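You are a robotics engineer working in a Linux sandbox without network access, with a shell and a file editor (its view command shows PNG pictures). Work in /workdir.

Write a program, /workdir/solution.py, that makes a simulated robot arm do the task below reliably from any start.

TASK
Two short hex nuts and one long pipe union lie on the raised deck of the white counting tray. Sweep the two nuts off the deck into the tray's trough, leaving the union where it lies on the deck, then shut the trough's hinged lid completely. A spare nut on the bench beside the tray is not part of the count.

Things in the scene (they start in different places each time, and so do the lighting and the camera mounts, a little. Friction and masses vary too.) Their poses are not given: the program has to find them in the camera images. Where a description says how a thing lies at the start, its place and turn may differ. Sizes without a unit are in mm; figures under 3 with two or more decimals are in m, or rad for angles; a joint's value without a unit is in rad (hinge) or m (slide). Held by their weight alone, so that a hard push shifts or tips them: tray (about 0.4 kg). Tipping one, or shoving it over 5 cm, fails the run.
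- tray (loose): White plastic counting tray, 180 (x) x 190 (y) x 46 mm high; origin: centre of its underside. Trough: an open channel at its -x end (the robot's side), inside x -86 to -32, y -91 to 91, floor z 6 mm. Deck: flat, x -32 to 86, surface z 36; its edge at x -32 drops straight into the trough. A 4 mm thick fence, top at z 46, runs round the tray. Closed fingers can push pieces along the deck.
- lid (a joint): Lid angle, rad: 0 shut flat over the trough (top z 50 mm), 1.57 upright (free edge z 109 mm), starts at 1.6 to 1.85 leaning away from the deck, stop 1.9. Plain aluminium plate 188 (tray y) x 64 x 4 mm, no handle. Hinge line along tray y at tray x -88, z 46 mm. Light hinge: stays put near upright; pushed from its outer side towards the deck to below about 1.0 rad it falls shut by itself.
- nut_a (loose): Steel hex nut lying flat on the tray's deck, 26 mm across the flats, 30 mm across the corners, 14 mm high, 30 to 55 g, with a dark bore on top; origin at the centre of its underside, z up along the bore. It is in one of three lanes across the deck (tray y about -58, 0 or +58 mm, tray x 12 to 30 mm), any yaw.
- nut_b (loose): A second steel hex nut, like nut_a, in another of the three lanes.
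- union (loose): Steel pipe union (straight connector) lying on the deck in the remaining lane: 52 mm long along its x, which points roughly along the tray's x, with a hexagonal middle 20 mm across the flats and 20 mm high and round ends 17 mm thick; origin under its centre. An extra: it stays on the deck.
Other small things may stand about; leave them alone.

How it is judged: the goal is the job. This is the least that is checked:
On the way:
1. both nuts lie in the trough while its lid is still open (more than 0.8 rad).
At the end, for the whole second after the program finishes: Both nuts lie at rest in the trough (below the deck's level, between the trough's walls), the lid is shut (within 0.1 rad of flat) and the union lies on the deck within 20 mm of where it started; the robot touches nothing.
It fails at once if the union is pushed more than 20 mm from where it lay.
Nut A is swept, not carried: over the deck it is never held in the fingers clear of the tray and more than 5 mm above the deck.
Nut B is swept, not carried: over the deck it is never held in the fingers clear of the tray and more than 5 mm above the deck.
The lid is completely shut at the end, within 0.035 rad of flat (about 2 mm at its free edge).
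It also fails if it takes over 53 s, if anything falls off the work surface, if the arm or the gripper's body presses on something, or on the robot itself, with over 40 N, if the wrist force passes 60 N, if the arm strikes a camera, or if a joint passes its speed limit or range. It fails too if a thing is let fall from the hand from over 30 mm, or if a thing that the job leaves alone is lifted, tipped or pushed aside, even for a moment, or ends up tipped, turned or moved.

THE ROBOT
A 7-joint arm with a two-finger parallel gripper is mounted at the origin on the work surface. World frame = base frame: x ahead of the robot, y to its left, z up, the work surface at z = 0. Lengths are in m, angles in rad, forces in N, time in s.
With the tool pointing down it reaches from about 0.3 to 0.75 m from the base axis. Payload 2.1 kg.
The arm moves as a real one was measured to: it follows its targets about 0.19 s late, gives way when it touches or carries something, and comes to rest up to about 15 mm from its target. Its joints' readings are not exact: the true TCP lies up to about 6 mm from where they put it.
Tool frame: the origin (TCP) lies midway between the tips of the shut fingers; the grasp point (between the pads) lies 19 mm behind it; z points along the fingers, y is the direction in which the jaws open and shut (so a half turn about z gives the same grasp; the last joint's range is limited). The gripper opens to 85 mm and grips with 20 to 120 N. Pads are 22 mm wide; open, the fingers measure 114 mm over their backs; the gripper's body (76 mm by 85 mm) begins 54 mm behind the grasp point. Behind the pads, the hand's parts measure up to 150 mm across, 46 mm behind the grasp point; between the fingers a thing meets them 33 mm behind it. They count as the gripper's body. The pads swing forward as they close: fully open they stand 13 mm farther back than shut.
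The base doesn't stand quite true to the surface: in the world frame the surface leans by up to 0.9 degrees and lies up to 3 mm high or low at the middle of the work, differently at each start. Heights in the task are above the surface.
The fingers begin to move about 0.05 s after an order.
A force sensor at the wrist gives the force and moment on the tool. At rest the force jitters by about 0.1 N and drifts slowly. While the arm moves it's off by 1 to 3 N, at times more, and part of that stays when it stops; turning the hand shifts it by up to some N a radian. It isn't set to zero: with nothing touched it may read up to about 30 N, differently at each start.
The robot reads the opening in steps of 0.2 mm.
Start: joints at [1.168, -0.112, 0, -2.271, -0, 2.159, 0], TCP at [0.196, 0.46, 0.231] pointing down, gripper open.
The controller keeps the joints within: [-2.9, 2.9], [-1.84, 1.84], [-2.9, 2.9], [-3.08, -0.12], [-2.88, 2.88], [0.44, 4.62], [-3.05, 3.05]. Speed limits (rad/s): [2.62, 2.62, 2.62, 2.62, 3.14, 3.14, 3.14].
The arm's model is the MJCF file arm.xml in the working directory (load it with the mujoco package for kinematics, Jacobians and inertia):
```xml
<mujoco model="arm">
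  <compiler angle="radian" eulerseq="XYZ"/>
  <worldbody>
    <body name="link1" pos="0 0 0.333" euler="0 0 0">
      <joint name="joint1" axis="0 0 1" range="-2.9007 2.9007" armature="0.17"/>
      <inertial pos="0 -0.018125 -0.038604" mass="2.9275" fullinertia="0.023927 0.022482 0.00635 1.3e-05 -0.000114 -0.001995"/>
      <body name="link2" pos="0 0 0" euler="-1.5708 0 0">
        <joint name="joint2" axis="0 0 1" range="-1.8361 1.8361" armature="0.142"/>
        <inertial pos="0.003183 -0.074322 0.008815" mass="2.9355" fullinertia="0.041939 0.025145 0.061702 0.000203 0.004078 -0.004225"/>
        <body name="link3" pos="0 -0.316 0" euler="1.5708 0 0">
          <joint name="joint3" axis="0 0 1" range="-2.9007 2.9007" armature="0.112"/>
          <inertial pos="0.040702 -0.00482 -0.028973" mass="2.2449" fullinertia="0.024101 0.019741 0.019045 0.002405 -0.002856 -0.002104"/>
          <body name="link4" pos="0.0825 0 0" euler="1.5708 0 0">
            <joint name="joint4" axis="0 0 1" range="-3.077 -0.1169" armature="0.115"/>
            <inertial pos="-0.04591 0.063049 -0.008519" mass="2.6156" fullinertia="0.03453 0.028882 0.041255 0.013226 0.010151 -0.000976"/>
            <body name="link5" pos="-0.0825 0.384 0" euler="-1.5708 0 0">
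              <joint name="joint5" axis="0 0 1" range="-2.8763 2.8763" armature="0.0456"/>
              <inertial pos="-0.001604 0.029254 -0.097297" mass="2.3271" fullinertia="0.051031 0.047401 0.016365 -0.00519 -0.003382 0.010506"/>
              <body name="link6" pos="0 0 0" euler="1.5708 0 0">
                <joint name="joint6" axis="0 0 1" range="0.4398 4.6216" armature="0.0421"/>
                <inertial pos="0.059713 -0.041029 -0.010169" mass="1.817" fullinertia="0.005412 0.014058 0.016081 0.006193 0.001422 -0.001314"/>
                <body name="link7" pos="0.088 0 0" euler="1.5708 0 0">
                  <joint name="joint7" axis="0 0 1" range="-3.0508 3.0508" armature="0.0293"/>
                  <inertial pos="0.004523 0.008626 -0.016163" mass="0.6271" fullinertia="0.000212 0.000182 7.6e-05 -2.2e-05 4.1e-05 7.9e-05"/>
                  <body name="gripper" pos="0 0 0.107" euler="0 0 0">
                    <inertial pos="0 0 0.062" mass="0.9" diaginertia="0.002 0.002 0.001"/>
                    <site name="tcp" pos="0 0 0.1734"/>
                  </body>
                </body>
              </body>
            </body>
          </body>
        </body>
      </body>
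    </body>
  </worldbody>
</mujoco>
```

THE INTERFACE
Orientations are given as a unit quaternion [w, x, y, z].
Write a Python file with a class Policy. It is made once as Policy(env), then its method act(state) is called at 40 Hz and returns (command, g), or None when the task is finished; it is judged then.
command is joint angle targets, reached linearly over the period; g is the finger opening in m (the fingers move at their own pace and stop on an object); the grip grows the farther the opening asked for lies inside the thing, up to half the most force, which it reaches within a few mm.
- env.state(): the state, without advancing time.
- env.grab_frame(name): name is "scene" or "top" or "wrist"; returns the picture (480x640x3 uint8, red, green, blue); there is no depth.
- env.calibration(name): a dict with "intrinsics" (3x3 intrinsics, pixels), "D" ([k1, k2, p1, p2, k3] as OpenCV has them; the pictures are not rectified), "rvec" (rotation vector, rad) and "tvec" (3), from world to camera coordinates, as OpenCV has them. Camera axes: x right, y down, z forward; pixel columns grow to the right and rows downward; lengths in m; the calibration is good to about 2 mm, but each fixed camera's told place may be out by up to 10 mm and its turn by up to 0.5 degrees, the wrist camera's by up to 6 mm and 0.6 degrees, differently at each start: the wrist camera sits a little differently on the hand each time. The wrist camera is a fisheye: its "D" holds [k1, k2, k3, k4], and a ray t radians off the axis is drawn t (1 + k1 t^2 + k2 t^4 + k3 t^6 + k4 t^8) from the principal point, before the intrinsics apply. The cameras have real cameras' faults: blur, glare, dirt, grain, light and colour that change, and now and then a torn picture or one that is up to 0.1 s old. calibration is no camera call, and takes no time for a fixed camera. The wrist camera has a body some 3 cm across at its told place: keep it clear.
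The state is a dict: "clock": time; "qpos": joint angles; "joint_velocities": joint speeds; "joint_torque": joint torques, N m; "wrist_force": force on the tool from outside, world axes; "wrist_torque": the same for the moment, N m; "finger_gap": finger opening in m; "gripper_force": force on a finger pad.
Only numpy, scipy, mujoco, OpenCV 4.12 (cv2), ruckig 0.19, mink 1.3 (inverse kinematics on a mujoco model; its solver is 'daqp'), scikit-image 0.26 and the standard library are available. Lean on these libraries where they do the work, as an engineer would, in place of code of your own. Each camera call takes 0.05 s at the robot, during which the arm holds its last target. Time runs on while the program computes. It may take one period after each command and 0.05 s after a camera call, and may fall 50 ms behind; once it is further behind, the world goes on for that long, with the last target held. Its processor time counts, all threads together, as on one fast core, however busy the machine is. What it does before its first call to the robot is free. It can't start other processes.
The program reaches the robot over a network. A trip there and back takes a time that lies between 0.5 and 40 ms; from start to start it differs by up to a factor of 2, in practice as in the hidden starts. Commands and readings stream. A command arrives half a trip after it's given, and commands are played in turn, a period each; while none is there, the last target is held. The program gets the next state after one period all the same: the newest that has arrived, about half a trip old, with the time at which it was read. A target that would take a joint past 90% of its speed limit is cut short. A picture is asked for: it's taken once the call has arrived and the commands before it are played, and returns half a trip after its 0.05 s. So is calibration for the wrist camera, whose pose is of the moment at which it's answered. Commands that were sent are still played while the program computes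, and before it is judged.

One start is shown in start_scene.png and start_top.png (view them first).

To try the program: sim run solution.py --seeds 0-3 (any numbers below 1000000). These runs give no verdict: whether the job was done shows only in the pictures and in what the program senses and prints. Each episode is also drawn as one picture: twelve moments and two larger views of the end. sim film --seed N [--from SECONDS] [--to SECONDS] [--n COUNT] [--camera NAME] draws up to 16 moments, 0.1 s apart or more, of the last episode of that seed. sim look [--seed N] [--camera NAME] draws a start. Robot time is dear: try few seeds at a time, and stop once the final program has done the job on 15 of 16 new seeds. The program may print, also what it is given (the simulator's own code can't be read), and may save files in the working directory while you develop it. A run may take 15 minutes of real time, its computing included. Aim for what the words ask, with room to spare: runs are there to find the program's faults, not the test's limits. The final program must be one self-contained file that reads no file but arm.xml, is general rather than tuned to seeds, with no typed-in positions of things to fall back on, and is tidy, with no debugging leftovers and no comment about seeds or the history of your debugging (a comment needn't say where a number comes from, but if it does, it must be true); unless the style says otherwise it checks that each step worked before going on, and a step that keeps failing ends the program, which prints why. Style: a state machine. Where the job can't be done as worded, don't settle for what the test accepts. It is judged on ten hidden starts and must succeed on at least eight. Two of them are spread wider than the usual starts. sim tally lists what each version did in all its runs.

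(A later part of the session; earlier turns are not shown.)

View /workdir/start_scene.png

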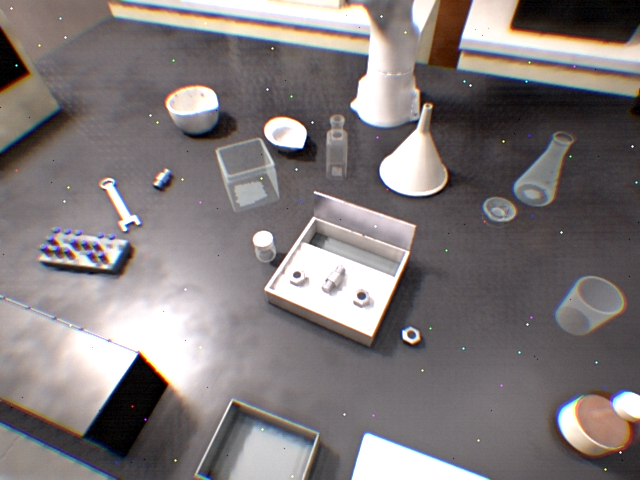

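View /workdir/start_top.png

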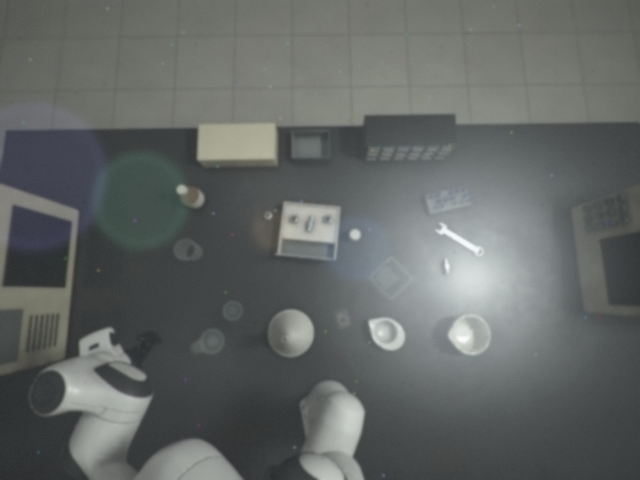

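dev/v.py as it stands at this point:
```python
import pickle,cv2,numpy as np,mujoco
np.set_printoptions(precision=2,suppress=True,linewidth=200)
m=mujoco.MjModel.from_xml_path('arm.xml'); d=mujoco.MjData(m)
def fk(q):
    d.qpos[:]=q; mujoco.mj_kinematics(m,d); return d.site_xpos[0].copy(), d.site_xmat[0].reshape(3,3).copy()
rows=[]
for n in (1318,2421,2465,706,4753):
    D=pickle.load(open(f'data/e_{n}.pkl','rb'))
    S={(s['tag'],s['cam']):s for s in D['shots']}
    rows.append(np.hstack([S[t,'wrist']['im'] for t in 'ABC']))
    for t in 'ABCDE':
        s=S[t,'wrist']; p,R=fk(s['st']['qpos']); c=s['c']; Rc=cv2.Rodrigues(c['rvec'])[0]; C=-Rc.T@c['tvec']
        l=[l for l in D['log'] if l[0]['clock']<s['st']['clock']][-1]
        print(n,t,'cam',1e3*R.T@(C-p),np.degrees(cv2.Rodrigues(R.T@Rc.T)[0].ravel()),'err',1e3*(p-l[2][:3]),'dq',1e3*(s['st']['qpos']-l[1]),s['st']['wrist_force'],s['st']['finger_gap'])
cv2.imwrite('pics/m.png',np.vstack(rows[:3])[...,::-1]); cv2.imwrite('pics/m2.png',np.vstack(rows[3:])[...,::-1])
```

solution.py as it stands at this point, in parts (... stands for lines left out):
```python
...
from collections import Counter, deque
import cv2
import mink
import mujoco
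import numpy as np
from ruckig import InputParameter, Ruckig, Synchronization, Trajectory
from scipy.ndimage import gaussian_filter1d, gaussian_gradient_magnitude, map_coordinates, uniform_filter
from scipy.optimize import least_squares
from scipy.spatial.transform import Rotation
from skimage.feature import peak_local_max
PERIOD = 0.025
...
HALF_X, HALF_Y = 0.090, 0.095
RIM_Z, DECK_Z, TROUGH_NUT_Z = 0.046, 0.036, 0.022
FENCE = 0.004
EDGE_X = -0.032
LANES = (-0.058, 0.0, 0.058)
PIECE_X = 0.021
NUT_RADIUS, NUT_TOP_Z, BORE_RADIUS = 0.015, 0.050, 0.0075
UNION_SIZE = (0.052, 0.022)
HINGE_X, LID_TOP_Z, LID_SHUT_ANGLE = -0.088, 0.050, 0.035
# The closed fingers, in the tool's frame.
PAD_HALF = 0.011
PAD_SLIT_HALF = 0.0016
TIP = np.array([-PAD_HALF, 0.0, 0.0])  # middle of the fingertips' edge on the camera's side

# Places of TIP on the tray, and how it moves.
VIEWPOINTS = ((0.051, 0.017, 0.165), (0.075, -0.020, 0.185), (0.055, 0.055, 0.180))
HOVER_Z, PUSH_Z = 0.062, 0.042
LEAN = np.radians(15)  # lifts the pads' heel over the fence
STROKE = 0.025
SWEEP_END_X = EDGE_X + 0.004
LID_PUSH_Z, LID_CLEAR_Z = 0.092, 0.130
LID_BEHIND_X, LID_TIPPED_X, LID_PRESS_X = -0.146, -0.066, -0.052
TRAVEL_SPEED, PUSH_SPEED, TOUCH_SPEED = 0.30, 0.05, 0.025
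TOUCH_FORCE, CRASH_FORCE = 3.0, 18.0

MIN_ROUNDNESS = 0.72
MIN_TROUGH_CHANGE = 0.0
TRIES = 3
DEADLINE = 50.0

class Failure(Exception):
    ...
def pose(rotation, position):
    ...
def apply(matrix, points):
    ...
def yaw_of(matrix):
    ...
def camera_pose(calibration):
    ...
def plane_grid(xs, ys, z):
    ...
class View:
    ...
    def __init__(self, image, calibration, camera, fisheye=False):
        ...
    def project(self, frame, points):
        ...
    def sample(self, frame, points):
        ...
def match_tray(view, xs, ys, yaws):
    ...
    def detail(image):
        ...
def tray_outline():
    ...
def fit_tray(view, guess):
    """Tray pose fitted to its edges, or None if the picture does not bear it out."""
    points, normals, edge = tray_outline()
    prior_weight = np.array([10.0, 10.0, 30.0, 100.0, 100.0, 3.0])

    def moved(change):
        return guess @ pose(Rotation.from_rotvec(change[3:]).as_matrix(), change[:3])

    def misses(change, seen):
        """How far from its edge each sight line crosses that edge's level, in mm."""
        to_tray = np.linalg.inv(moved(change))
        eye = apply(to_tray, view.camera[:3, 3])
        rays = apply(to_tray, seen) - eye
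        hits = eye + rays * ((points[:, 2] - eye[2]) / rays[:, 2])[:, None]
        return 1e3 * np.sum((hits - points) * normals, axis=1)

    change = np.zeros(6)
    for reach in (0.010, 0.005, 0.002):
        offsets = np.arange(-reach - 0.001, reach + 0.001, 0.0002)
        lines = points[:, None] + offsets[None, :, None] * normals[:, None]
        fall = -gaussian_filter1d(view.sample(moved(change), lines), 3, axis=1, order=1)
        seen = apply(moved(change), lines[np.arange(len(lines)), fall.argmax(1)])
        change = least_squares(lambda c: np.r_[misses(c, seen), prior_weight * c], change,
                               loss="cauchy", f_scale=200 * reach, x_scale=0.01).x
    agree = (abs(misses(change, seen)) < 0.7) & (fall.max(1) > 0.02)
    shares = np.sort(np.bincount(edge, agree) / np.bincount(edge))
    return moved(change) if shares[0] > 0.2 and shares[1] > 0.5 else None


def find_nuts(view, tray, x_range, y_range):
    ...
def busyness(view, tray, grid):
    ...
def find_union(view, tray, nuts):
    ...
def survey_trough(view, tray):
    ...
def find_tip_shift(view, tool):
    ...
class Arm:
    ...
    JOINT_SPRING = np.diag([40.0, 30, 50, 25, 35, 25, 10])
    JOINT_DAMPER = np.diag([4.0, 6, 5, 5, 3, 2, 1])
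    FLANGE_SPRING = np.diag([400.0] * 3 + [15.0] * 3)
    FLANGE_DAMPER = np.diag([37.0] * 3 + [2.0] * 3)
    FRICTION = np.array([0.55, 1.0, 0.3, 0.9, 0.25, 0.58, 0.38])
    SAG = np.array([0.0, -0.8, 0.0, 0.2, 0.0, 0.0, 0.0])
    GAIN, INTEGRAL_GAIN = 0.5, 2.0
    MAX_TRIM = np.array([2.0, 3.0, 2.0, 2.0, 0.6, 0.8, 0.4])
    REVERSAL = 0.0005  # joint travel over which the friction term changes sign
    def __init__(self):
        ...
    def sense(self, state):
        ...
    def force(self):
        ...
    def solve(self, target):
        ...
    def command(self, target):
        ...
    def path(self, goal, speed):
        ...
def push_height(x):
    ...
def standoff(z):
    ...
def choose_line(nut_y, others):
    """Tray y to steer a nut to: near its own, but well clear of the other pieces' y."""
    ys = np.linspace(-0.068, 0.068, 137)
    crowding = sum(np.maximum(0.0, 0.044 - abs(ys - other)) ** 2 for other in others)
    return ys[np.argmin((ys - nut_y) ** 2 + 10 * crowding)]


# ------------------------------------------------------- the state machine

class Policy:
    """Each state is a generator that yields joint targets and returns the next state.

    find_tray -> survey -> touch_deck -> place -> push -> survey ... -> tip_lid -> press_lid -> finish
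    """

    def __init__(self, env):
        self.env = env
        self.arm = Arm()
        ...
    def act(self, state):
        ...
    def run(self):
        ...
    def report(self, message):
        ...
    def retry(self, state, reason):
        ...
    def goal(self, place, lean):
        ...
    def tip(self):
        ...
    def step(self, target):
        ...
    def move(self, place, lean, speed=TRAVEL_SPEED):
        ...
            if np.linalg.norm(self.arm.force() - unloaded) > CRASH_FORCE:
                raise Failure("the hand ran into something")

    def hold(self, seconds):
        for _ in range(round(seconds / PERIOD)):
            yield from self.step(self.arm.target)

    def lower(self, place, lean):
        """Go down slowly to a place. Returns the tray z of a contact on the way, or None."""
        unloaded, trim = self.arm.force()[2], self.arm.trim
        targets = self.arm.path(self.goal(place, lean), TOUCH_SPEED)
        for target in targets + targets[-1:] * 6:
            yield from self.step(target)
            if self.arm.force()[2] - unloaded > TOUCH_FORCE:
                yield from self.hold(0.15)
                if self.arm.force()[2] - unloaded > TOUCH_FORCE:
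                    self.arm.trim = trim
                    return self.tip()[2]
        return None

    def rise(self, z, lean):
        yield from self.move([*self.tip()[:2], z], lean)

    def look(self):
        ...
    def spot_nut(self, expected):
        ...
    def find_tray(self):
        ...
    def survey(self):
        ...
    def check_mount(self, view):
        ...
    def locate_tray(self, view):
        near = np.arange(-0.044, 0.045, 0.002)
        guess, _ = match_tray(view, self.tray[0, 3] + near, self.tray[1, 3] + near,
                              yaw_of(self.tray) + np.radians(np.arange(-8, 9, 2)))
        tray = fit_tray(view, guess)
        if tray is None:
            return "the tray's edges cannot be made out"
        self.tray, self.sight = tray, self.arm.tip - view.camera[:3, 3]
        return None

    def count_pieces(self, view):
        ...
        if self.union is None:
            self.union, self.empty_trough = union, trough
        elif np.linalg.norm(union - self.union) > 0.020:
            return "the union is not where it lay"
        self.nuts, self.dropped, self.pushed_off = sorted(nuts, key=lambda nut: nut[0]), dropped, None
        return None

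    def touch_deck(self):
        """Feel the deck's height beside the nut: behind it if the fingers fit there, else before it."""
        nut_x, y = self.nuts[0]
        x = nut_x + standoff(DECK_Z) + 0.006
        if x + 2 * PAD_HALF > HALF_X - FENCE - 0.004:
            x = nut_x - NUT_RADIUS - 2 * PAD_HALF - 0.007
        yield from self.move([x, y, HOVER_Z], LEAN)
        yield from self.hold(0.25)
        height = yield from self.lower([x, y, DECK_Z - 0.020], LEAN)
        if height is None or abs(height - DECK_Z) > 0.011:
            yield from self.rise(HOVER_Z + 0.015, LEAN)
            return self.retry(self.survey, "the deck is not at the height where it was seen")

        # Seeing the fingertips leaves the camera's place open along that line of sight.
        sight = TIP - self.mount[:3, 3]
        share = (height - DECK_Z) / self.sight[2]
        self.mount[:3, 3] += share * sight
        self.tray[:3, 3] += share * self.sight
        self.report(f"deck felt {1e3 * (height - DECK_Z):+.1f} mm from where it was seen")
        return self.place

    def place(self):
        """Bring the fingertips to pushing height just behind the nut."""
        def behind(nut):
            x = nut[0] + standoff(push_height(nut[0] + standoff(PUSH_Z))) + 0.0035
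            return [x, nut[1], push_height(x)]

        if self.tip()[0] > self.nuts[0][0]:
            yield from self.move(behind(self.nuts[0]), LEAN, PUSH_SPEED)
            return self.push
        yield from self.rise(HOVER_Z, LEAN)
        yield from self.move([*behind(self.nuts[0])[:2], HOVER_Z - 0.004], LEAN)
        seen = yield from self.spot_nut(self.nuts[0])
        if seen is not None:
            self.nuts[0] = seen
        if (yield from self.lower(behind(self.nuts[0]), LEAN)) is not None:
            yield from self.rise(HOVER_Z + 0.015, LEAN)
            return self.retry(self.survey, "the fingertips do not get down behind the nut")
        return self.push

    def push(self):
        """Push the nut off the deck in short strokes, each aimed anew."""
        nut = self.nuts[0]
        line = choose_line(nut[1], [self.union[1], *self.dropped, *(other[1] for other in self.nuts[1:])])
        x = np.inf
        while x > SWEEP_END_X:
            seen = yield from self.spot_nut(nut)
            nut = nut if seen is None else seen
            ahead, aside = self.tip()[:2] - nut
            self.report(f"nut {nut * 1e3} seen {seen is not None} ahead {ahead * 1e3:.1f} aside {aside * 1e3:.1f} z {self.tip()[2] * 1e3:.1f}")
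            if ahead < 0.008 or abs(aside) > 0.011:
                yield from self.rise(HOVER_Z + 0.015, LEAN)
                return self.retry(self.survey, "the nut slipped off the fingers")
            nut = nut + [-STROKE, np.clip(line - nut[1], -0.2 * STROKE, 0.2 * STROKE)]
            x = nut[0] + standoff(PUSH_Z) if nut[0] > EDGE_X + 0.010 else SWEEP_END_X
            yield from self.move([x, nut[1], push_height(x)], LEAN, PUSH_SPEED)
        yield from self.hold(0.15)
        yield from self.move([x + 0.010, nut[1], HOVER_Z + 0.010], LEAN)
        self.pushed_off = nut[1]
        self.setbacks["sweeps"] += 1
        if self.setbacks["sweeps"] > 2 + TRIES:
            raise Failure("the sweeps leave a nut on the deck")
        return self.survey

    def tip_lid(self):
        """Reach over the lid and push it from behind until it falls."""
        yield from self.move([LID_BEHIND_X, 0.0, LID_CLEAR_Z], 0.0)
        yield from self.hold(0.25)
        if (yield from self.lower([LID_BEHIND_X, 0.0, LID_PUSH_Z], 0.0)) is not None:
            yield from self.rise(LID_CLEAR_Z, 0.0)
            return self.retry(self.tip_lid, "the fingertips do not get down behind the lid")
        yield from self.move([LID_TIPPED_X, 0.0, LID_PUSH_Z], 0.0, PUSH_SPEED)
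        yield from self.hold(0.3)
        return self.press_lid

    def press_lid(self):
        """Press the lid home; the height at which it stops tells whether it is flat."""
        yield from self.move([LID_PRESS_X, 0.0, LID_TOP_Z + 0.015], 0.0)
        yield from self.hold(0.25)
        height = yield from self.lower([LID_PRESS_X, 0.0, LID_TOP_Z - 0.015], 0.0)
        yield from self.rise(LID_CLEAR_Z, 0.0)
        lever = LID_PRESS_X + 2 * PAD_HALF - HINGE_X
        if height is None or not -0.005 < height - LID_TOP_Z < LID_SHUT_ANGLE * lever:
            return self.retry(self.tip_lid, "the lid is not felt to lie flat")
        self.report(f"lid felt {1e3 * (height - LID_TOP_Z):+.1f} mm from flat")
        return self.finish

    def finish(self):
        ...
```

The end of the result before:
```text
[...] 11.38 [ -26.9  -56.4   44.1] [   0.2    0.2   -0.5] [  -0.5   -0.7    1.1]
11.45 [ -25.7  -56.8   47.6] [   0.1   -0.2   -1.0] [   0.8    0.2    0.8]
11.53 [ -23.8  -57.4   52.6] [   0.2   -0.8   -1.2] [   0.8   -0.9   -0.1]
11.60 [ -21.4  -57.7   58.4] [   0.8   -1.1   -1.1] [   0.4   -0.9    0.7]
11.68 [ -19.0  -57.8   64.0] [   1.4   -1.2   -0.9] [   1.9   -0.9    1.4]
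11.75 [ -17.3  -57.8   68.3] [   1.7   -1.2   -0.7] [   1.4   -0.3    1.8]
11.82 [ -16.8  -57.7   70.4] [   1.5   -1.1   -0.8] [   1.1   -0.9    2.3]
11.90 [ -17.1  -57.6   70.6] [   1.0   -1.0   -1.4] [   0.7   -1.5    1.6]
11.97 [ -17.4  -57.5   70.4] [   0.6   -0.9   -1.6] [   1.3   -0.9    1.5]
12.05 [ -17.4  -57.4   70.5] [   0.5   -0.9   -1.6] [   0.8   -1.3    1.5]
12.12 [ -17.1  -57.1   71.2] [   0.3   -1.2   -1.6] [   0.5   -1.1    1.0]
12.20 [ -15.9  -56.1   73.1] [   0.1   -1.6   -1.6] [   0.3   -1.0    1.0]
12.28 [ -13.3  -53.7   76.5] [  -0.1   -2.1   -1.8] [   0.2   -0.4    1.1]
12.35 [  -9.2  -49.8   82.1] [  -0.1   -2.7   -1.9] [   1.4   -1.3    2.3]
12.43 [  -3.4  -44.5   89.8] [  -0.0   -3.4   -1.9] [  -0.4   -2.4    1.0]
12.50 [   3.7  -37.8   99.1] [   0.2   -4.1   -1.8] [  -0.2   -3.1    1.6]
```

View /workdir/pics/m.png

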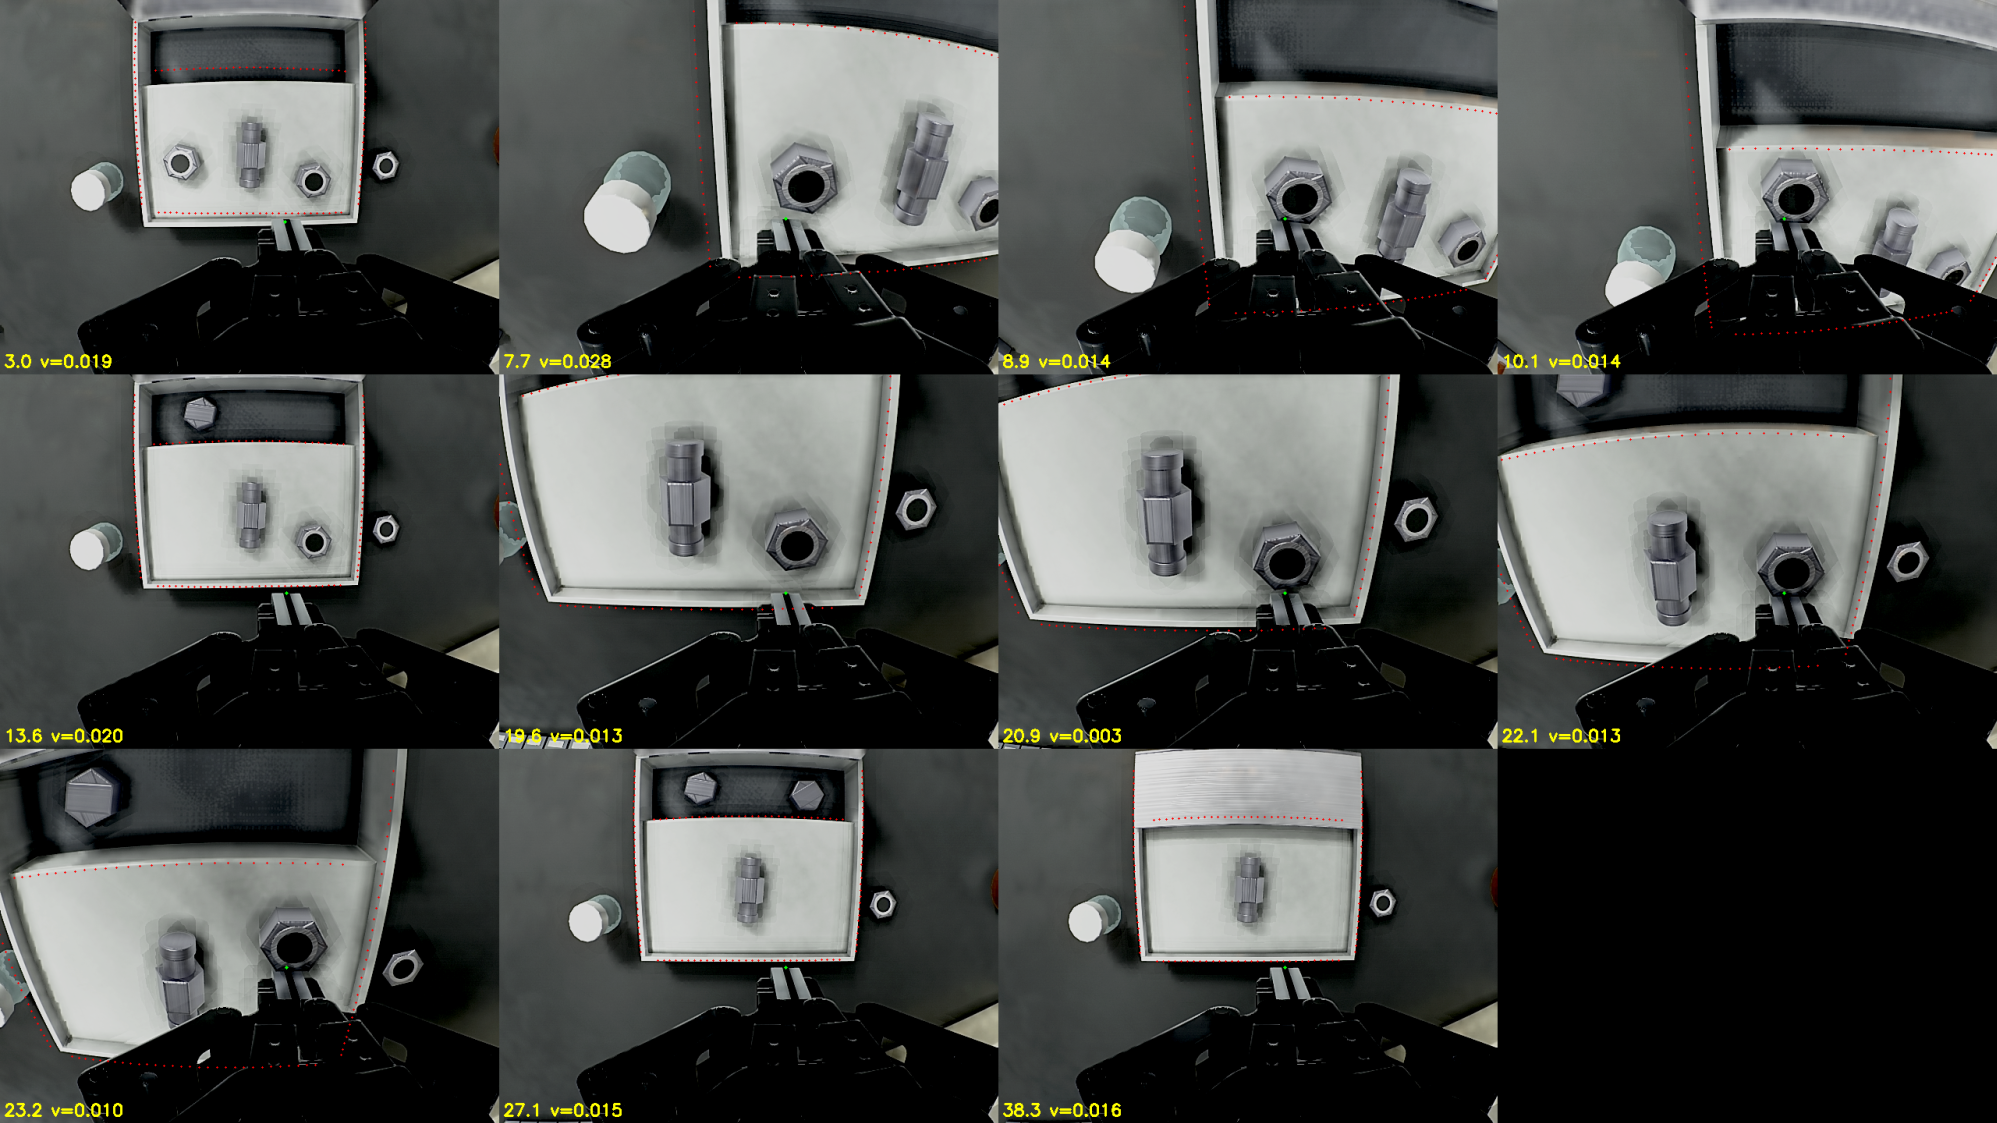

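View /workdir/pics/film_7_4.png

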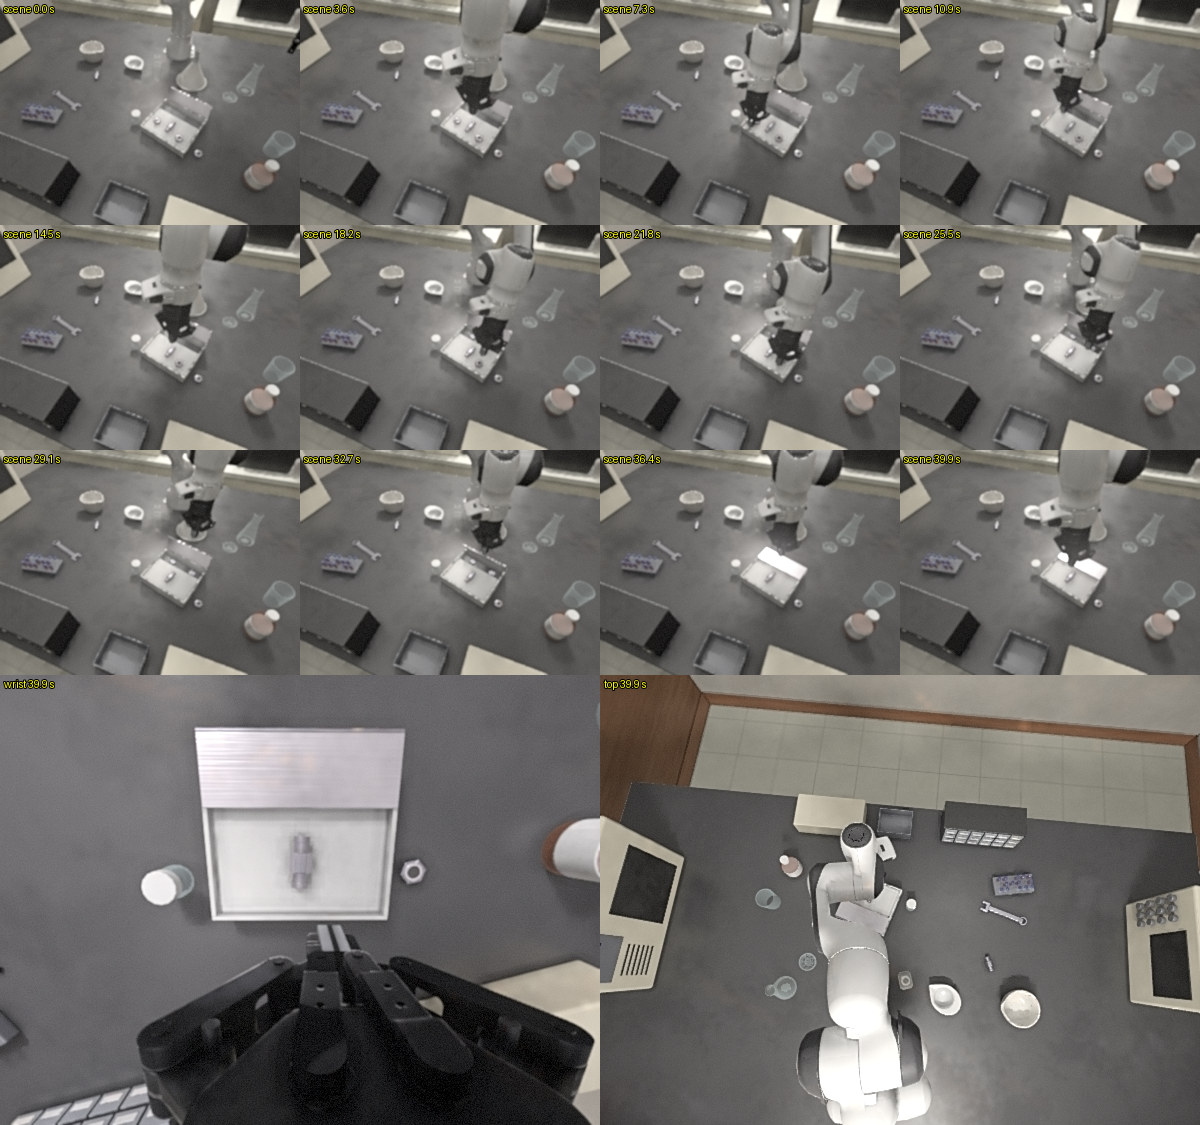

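```bash
cd /workdir; sed -i 's/prior_weight = np.array(\[10.0, 10.0, 30.0, 100.0, 100.0, 3.0\])/prior_weight = np.array([10.0, 10.0, 30.0, 15.0, 15.0, 3.0])/' solution.py; cat > dev/vt2.py <<'E'
import sys; sys.path.insert(0,'.')
import pickle,cv2,numpy as np,time, solution as S
from scipy.spatial.transform import Rotation as Ro
np.set_printoptions(precision=1,suppress=True,linewidth=200)
a=S.Arm()
for n in (1318,2421,2465,706,4753):
    D=pickle.load(open(f'data/e_{n}.pkl','rb')); SS={(s['tag'],s['cam']):s for s in D['shots']}
    x,y,t=D['tray']; sh=None
    for tag in ['A','A2','B','C']:
        s=SS[tag,'wrist']; a.sense(s['st']); v=S.View(s['im'],s['c'],S.camera_pose(s['c']),True)
        if sh is None: sh,sc=S.find_tip_shift(v,a.tool)
        v.camera[:3,3]+=a.tool[:3,:3]@sh
        k=np.arange(-.04,.04,.002)
        if tag!='C': G,sc=S.match_tray(v,x+k,y+k,t+np.radians(np.arange(-8,9,2)))
        F=S.fit_tray(v,G)
        if F is None: print(n,tag,None); continue
        R=Ro.align_vectors([[0,0,1]],[F[:3,2]])[0].as_matrix(); L=S.pose(R,a.tip-R@a.tip)@F
        print(n,tag,1e3*F[:3,3],Ro.from_matrix(F[:3,:3]).as_euler('xyz',degrees=True),'levelled',1e3*L[:3,3],np.array(S.find_nuts(v,F,(-.03,.07),(-.08,.08))).ravel()*1e3)
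E
python dev/vt2.py
```

```text
1318 A [549.9  26.4   7.2] [ -1.   -0.6 -20. ] levelled [549.2  30.2   7.7] [ 26.8 -55.6   3.6  -0.8]
1318 A2 [549.9  26.4   7.2] [ -1.   -0.6 -20. ] levelled [549.3  30.2   7.7] [ 26.8 -55.6   3.6  -0.8]
1318 B [549.9  28.4   6.5] [ -0.9  -0.5 -19.9] levelled [549.6  30.7   7. ] [  3.2  -0.8  26.8 -55.6]
1318 C [549.9  30.7   7.1] [ -0.8  -0.6 -19.8] levelled [549.5  32.    6.8] [ 26.8 -55.6   3.2  -0.8]
2421 A [628.5  25.4   3.7] [-1.   0.4 17.2] levelled [628.9  29.2   2.9] [ 18.  -58.4  33.2  60.8]
2421 A2 [628.6  25.4   3.7] [-1.1  0.4 17.2] levelled [628.8  29.2   2.9] [ 18.  -58.4  33.2  60.8]
2421 B [628.3  27.    3.4] [-0.9  0.4 17.4] levelled [628.7  29.3   2.7] [ 33.2  60.8  18.  -58.4]
2421 C [628.   28.8   3.8] [-1.   0.4 17.5] levelled [628.   30.4   2.1] [ 33.2  60.4  18.  -58.8]
2465 A [512.  -51.2   0.1] [  0.2  -0.5 -17.4] levelled [510.1 -51.5   0.7] [17.2  1.2 -2.  60.8]
2465 A2 [512.  -51.2   0.1] [  0.2  -0.5 -17.4] levelled [510.1 -51.5   0.7] [17.2  1.2 -2.  60.8]
2465 B [512.  -50.1  -0.3] [  0.1  -0.4 -17.2] levelled [511.1 -50.1   0.1] [17.2  0.8 -2.  60.8]
2465 C [511.7 -48.2  -0.2] [  0.2  -0.4 -17.2] levelled [511.1 -48.3   0.3] [17.2  0.8 -2.  60.8]
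706 A [510.8 -81.1   2.7] [-1.  -1.   2.6] levelled [507.4 -77.8   3.7] [ 2.4  2.4 19.6 58.4]
706 A2 [510.8 -81.1   2.7] [-1.  -1.   2.6] levelled [507.4 -77.8   3.7] [ 2.4  2.4 19.6 58.4]
706 B [511.1 -79.3   2.2] [-1.  -1.1  2.7] levelled [508.4 -77.1   3.3] [ 2.4  2.4 19.6 58.4]
706 C [511.1 -77.2   2.7] [-1.  -1.2  2.8] levelled [509.3 -75.8   2.8] [ 2.4  2.  20.  58.4]
4753 A [533.6 108.    2.1] [ -1.   -0.5 -17.2] levelled [532.9 111.6   2.5] [ 50.8  52.4  33.6 -56.8]
4753 A2 [533.6 108.    2.1] [ -1.   -0.5 -17.2] levelled [532.9 111.6   2.5] [ 50.8  52.4  33.6 -56.8]
4753 B [533.1 109.7   1.8] [ -1.1  -0.4 -17.1] levelled [532.9 112.4   2.2] [ 50.8  52.4  33.6 -56.8]
4753 C [532.7 111.7   2.1] [ -1.4  -0.5 -17. ] levelled [532.7 113.8   1.1] [ 33.6 -57.2]
```

```bash
cd /workdir; python - <<'E'
s=open('solution.py').read()
def rep(a,b):
    global s
    assert s.count(a)==1,(s.count(a),a)
    s=s.replace(a,b)
rep('''        self.tray, self.sight = tray, self.arm.tip - view.camera[:3, 3]
        return None
''','''        # The tray stands level, so most of the tilt seen is the camera's: undo it about the fingertips.
        turn = Rotation.align_vectors([0.0, 0.0, 1.0], tray[:3, 2])[0].as_matrix()
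        levelling = pose(turn, self.arm.tip - turn @ self.arm.tip)
        self.tray, view.camera = levelling @ tray, levelling @ view.camera
        self.sight = self.arm.tip - view.camera[:3, 3]
        return None
''')
a=s.index('    def lower('); b=s.index('    def rise(')
s=s[:a]+'''    def lower(self, place, lean, speed=TOUCH_SPEED):
        """Go down to a place, but stop at a lasting contact. Returns its tray z, or None."""
        unloaded, trim = self.arm.force()[2], self.arm.trim
        targets = self.arm.path(self.goal(place, lean), speed)
        pressed = 0
        for target in targets + targets[-1:] * 6:
            yield from self.step(target)
            pressed = pressed + 1 if self.arm.force()[2] - unloaded > TOUCH_FORCE else 0
            if pressed > 5:
                self.arm.trim = trim
                return self.tip()[2]
        return None

'''+s[b:]
rep('''        yield from self.move([*self.tip()[:2], z], lean)
''','''        x, y, _ = apply(np.linalg.inv(self.tray), self.arm.target[:3])
        yield from self.move([x, y, z], lean)
''')
rep('''    # States.
''','''    def realign(self):
        """Shift the tray's pose so that the nut, seen from close by, is at its surveyed place."""
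        seen = yield from self.spot_nut(self.nuts[0])
        if seen is not None:
            self.report(f"realign {(seen - self.nuts[0]) * 1e3}")
            self.tray = self.tray @ pose(np.eye(3), [*(seen - self.nuts[0]), 0.0])
            self.sight = self.arm.tip - apply(self.arm.tool, self.mount[:3, 3])

    # States.
''')
a=s.index('    def touch_deck('); b=s.index('    def push(')
s=s[:a]+'''    def touch_deck(self):
        """Feel the deck's height beside the nut: behind it if the fingers fit there, else before it."""
        nut_x, y = self.nuts[0]
        behind, before = nut_x + standoff(DECK_Z) + 0.006, nut_x - NUT_RADIUS - 2 * PAD_HALF - 0.007
        fits_behind = behind + 2 * PAD_HALF < HALF_X - FENCE - 0.004
        x = behind if fits_behind else before
        yield from self.move([x, y, HOVER_Z], LEAN)
        yield from self.realign() if fits_behind else self.hold(0.3)
        height = yield from self.lower([x, y, DECK_Z - 0.022], LEAN)
        if height is None or abs(height - DECK_Z) > 0.011:
            yield from self.rise(CLEAR_Z, LEAN)
            return self.retry(self.survey, "the deck is not at the height where it was seen")

        # Seeing the fingertips leaves the camera's place open along that line of sight.
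        share = (height - DECK_Z) / self.sight[2]
        self.mount[:3, 3] += share * (TIP - self.mount[:3, 3])
        self.tray[:3, 3] += share * self.sight
        self.report(f"deck felt {1e3 * (height - DECK_Z):+.1f} mm from where it was seen")
        yield from self.rise(PUSH_Z if fits_behind else HOVER_Z, LEAN)
        return self.push if fits_behind else self.wedge_in

    def wedge_in(self):
        """Step over a nut near the fence and dip the fingertips' edge into the gap behind it."""
        nut_x, y = self.nuts[0]
        x = nut_x + standoff(push_height(nut_x + standoff(PUSH_Z))) + 0.0035
        yield from self.move([x, y, HOVER_Z - 0.003], LEAN)
        yield from self.realign()
        if (yield from self.lower([x, y, push_height(x)], LEAN)) is not None:
            yield from self.rise(CLEAR_Z, LEAN)
            return self.retry(self.survey, "the fingertips do not get down behind the nut")
        return self.push

'''+s[b:]
s=s.replace("HOVER_Z + 0.015","CLEAR_Z").replace("HOVER_Z + 0.010","CLEAR_Z")
rep("HOVER_Z, PUSH_Z = 0.062, 0.042","CLEAR_Z, HOVER_Z, PUSH_Z = 0.074, 0.060, 0.042")
rep("TOUCH_SPEED = 0.30, 0.05, 0.025","TOUCH_SPEED = 0.30, 0.06, 0.02")
rep("TOUCH_FORCE, CRASH_FORCE = 3.0, 18.0","TOUCH_FORCE, CRASH_FORCE = 2.5, 18.0")
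rep("LID_PUSH_Z], 0.0)) is not None","LID_PUSH_Z], 0.0, PUSH_SPEED)) is not None")
rep("LID_TOP_Z + 0.015]","LID_TOP_Z + 0.012]")
rep("touch_deck -> place -> push","touch_deck (-> wedge_in) -> push")
open('solution.py','w').write(s)
E
cat solution.py dev/wrap.py > dev/dbg.py; sim run dev/dbg.py --seeds 0,21,33,56 || true
```

```text
seed 0: ran (33.74 s, 0.91 s of it while the program computed)
  peaks (forces smoothed over 0.04 s; joint_speed as a share of its limit): {'wrist_N': 6.6, 'joint_speed': 0.36}
  printed:
    data/r_1318.pkl
       tray [549.2  29.5   7.3] [  0.   0. -20.] nuts [  3.6  -0.8  26.8 -55.6] union [30.  49.5]
      3.0 s  0 in the trough, 2 on the deck
      4.9 s  realign [-2.  4.]
      6.7 s  deck felt -2.6 mm from where it was seen
      7.6 s  nut [4.4 0.4] seen True ahead 23.4 aside -3.1 z 42.1
      8.8 s  nut [-19.8   3. ] seen True ahead 16.0 aside -2.8 z 42.0
     12.2 s  trough change 0.11
       tray [551.7  30.3   4.6] [  0.    0.  -19.9] nuts [ 26.8 -55.6] union [30.  49.5]
     12.2 s  1 in the trough, 1 on the deck
     14.1 s  realign [-0.8  3.2]
     15.7 s  deck felt -0.5 mm from where it was seen
     16.7 s  nut [ 28.  -54.8] seen True ahead 24.5 aside -3.2 z 42.0
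     17.9 s  nut [  3.8 -52. ] seen True ahead 16.1 aside -2.7 z 42.0
     19.0 s  nut [-20.  -52.8] seen True ahead 16.1 aside -2.8 z 42.0
     22.4 s  trough change 0.14
       tray [552.6  30.3   4.1] [  0.    0.  -19.5] nuts [] union [30.  49.5]
     22.4 s  2 in the trough, 0 on the deck
     30.6 s  lid felt +1.6 mm from flat
     32.4 s  done: both nuts are in the trough and the lid is shut
seed 21: ran (37.46 s, 0.89 s of it while the program computed)
  peaks (forces smoothed over 0.04 s; joint_speed as a share of its limit): {'wrist_N': 5.98, 'joint_speed': 0.38}
  printed:
    data/r_842.pkl
       tray [606.3   2.9   5.6] [  0.    0.  -17.3] nuts [ 2.8 20.4 52.4 50.4] union [ 23.  -57.5]
      3.1 s  0 in the trough, 2 on the deck
      4.9 s  realign [-2.4  1.6]
      6.7 s  deck felt -3.1 mm from where it was seen
      7.7 s  nut [ 4.4 21.2] seen True ahead 22.4 aside -2.7 z 42.3
      8.9 s  nut [-19.4  24.2] seen True ahead 15.8 aside -6.9 z 42.0
     12.2 s  trough change 0.25
       tray [608.7   2.8   2.6] [  0.    0.  -17.3] nuts [52.4 50.8] union [ 23.  -57.5]
     12.2 s  1 in the trough, 1 on the deck
     15.8 s  deck felt -0.3 mm from where it was seen
     18.0 s  realign [-1.2  1.6]
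     19.3 s  nut [52.  51.2] seen True ahead 20.3 aside 0.1 z 44.2
     20.5 s  nut [27.8 50.6] seen True ahead 16.3 aside -2.8 z 41.8
     21.6 s  nut [ 4.  49.2] seen True ahead 16.2 aside -3.3 z 42.0
     22.8 s  nut [-19.8  47.8] seen True ahead 16.2 aside -3.5 z 42.1
     26.1 s  trough change 0.23
       tray [609.4   3.    2.3] [  0.    0.  -17.6] nuts [] union [ 23.  -57.5]
     26.1 s  2 in the trough, 0 on the deck
     34.3 s  lid felt +1.8 mm from flat
     36.1 s  done: both nuts are in the trough and the lid is shut
seed 33: ran (37.0 s, 0.98 s of it while the program computed)
  peaks (forces smoothed over 0.04 s; joint_speed as a share of its limit): {'wrist_N': 6.16, 'joint_speed': 0.38}
  printed:
    data/r_785.pkl
       tray [595.6  56.9   2.4] [  0.    0.  -11.2] nuts [16.  -0.  47.6 48.4] union [ 22.5 -59. ]
      3.0 s  0 in the trough, 2 on the deck
      5.1 s  realign [-2.   2.8]
      6.8 s  deck felt -2.3 mm from where it was seen
      7.8 s  nut [17.2  0.8] seen True ahead 23.5 aside -2.8 z 42.2
      9.0 s  nut [-8.2  4.8] seen True ahead 17.5 aside -3.9 z 41.9
     12.6 s  trough change 0.40
       tray [597.3  57.7   0.3] [  0.    0.  -11.1] nuts [47.6 48.4] union [ 22.5 -59. ]
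     12.6 s  1 in the trough, 1 on the deck
     16.0 s  deck felt -0.2 mm from where it was seen
     18.2 s  realign [-0.8  2.8]
     19.6 s  nut [46.8 48.8] seen True ahead 20.9 aside 0.4 z 43.1
     20.8 s  nut [22.2 52.6] seen True ahead 16.8 aside 2.3 z 41.7
     21.9 s  nut [-1.6 56. ] seen True ahead 16.3 aside 1.7 z 42.0
     25.6 s  trough change 0.44
       tray [598.   57.6   0.1] [  0.    0.  -11.3] nuts [] union [ 22.5 -59. ]
     25.6 s  2 in the trough, 0 on the deck
     33.8 s  lid felt +1.6 mm from flat
     35.7 s  done: both nuts are in the trough and the lid is shut
seed 56: ran (34.33 s, 0.74 s of it while the program computed)
  peaks (forces smoothed over 0.04 s; joint_speed as a share of its limit): {'wrist_N': 6.13, 'joint_speed': 0.35}
  printed:
    data/r_787.pkl
       tray [572.  -87.3   3.7] [0. 0. 8.] nuts [22.8 -1.6 28.  55.2] union [ 21. -64.]
      3.2 s  0 in the trough, 2 on the deck
      5.1 s  realign [0.8 3.2]
      6.7 s  deck felt -0.9 mm from where it was seen
      7.7 s  nut [24.4 -1.2] seen True ahead 23.1 aside -1.2 z 42.3
      8.9 s  nut [1.4 1.6] seen True ahead 15.6 aside -3.4 z 42.0
     12.7 s  trough change 0.23
       tray [572.8 -86.5   2.9] [0. 0. 8.] nuts [28.  55.2] union [ 21. -64.]
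     12.7 s  1 in the trough, 1 on the deck
     14.5 s  realign [0.  3.2]
     16.1 s  deck felt -0.7 mm from where it was seen
     17.1 s  nut [29.6 55.2] seen True ahead 23.4 aside -1.1 z 42.1
     18.3 s  nut [ 5. 53.] seen True ahead 16.9 aside 1.7 z 41.9
     19.5 s  nut [-18.  49.] seen True ahead 15.4 aside 5.6 z 42.0
     22.9 s  trough change 0.21
       tray [573.8 -85.9   2.1] [0.  0.  7.7] nuts [] union [ 21. -64.]
     22.9 s  2 in the trough, 0 on the deck
     31.1 s  lid felt +1.8 mm from flat
     33.0 s  done: both nuts are in the trough and the lid is shut
seed 0 drawn, picture: /workdir/pics/film_11_0.png
seed 21 drawn, picture: /workdir/pics/film_11_21.png
seed 33 drawn, picture: /workdir/pics/film_11_33.png
seed 56 drawn, picture: /workdir/pics/film_11_56.png
4 run
```

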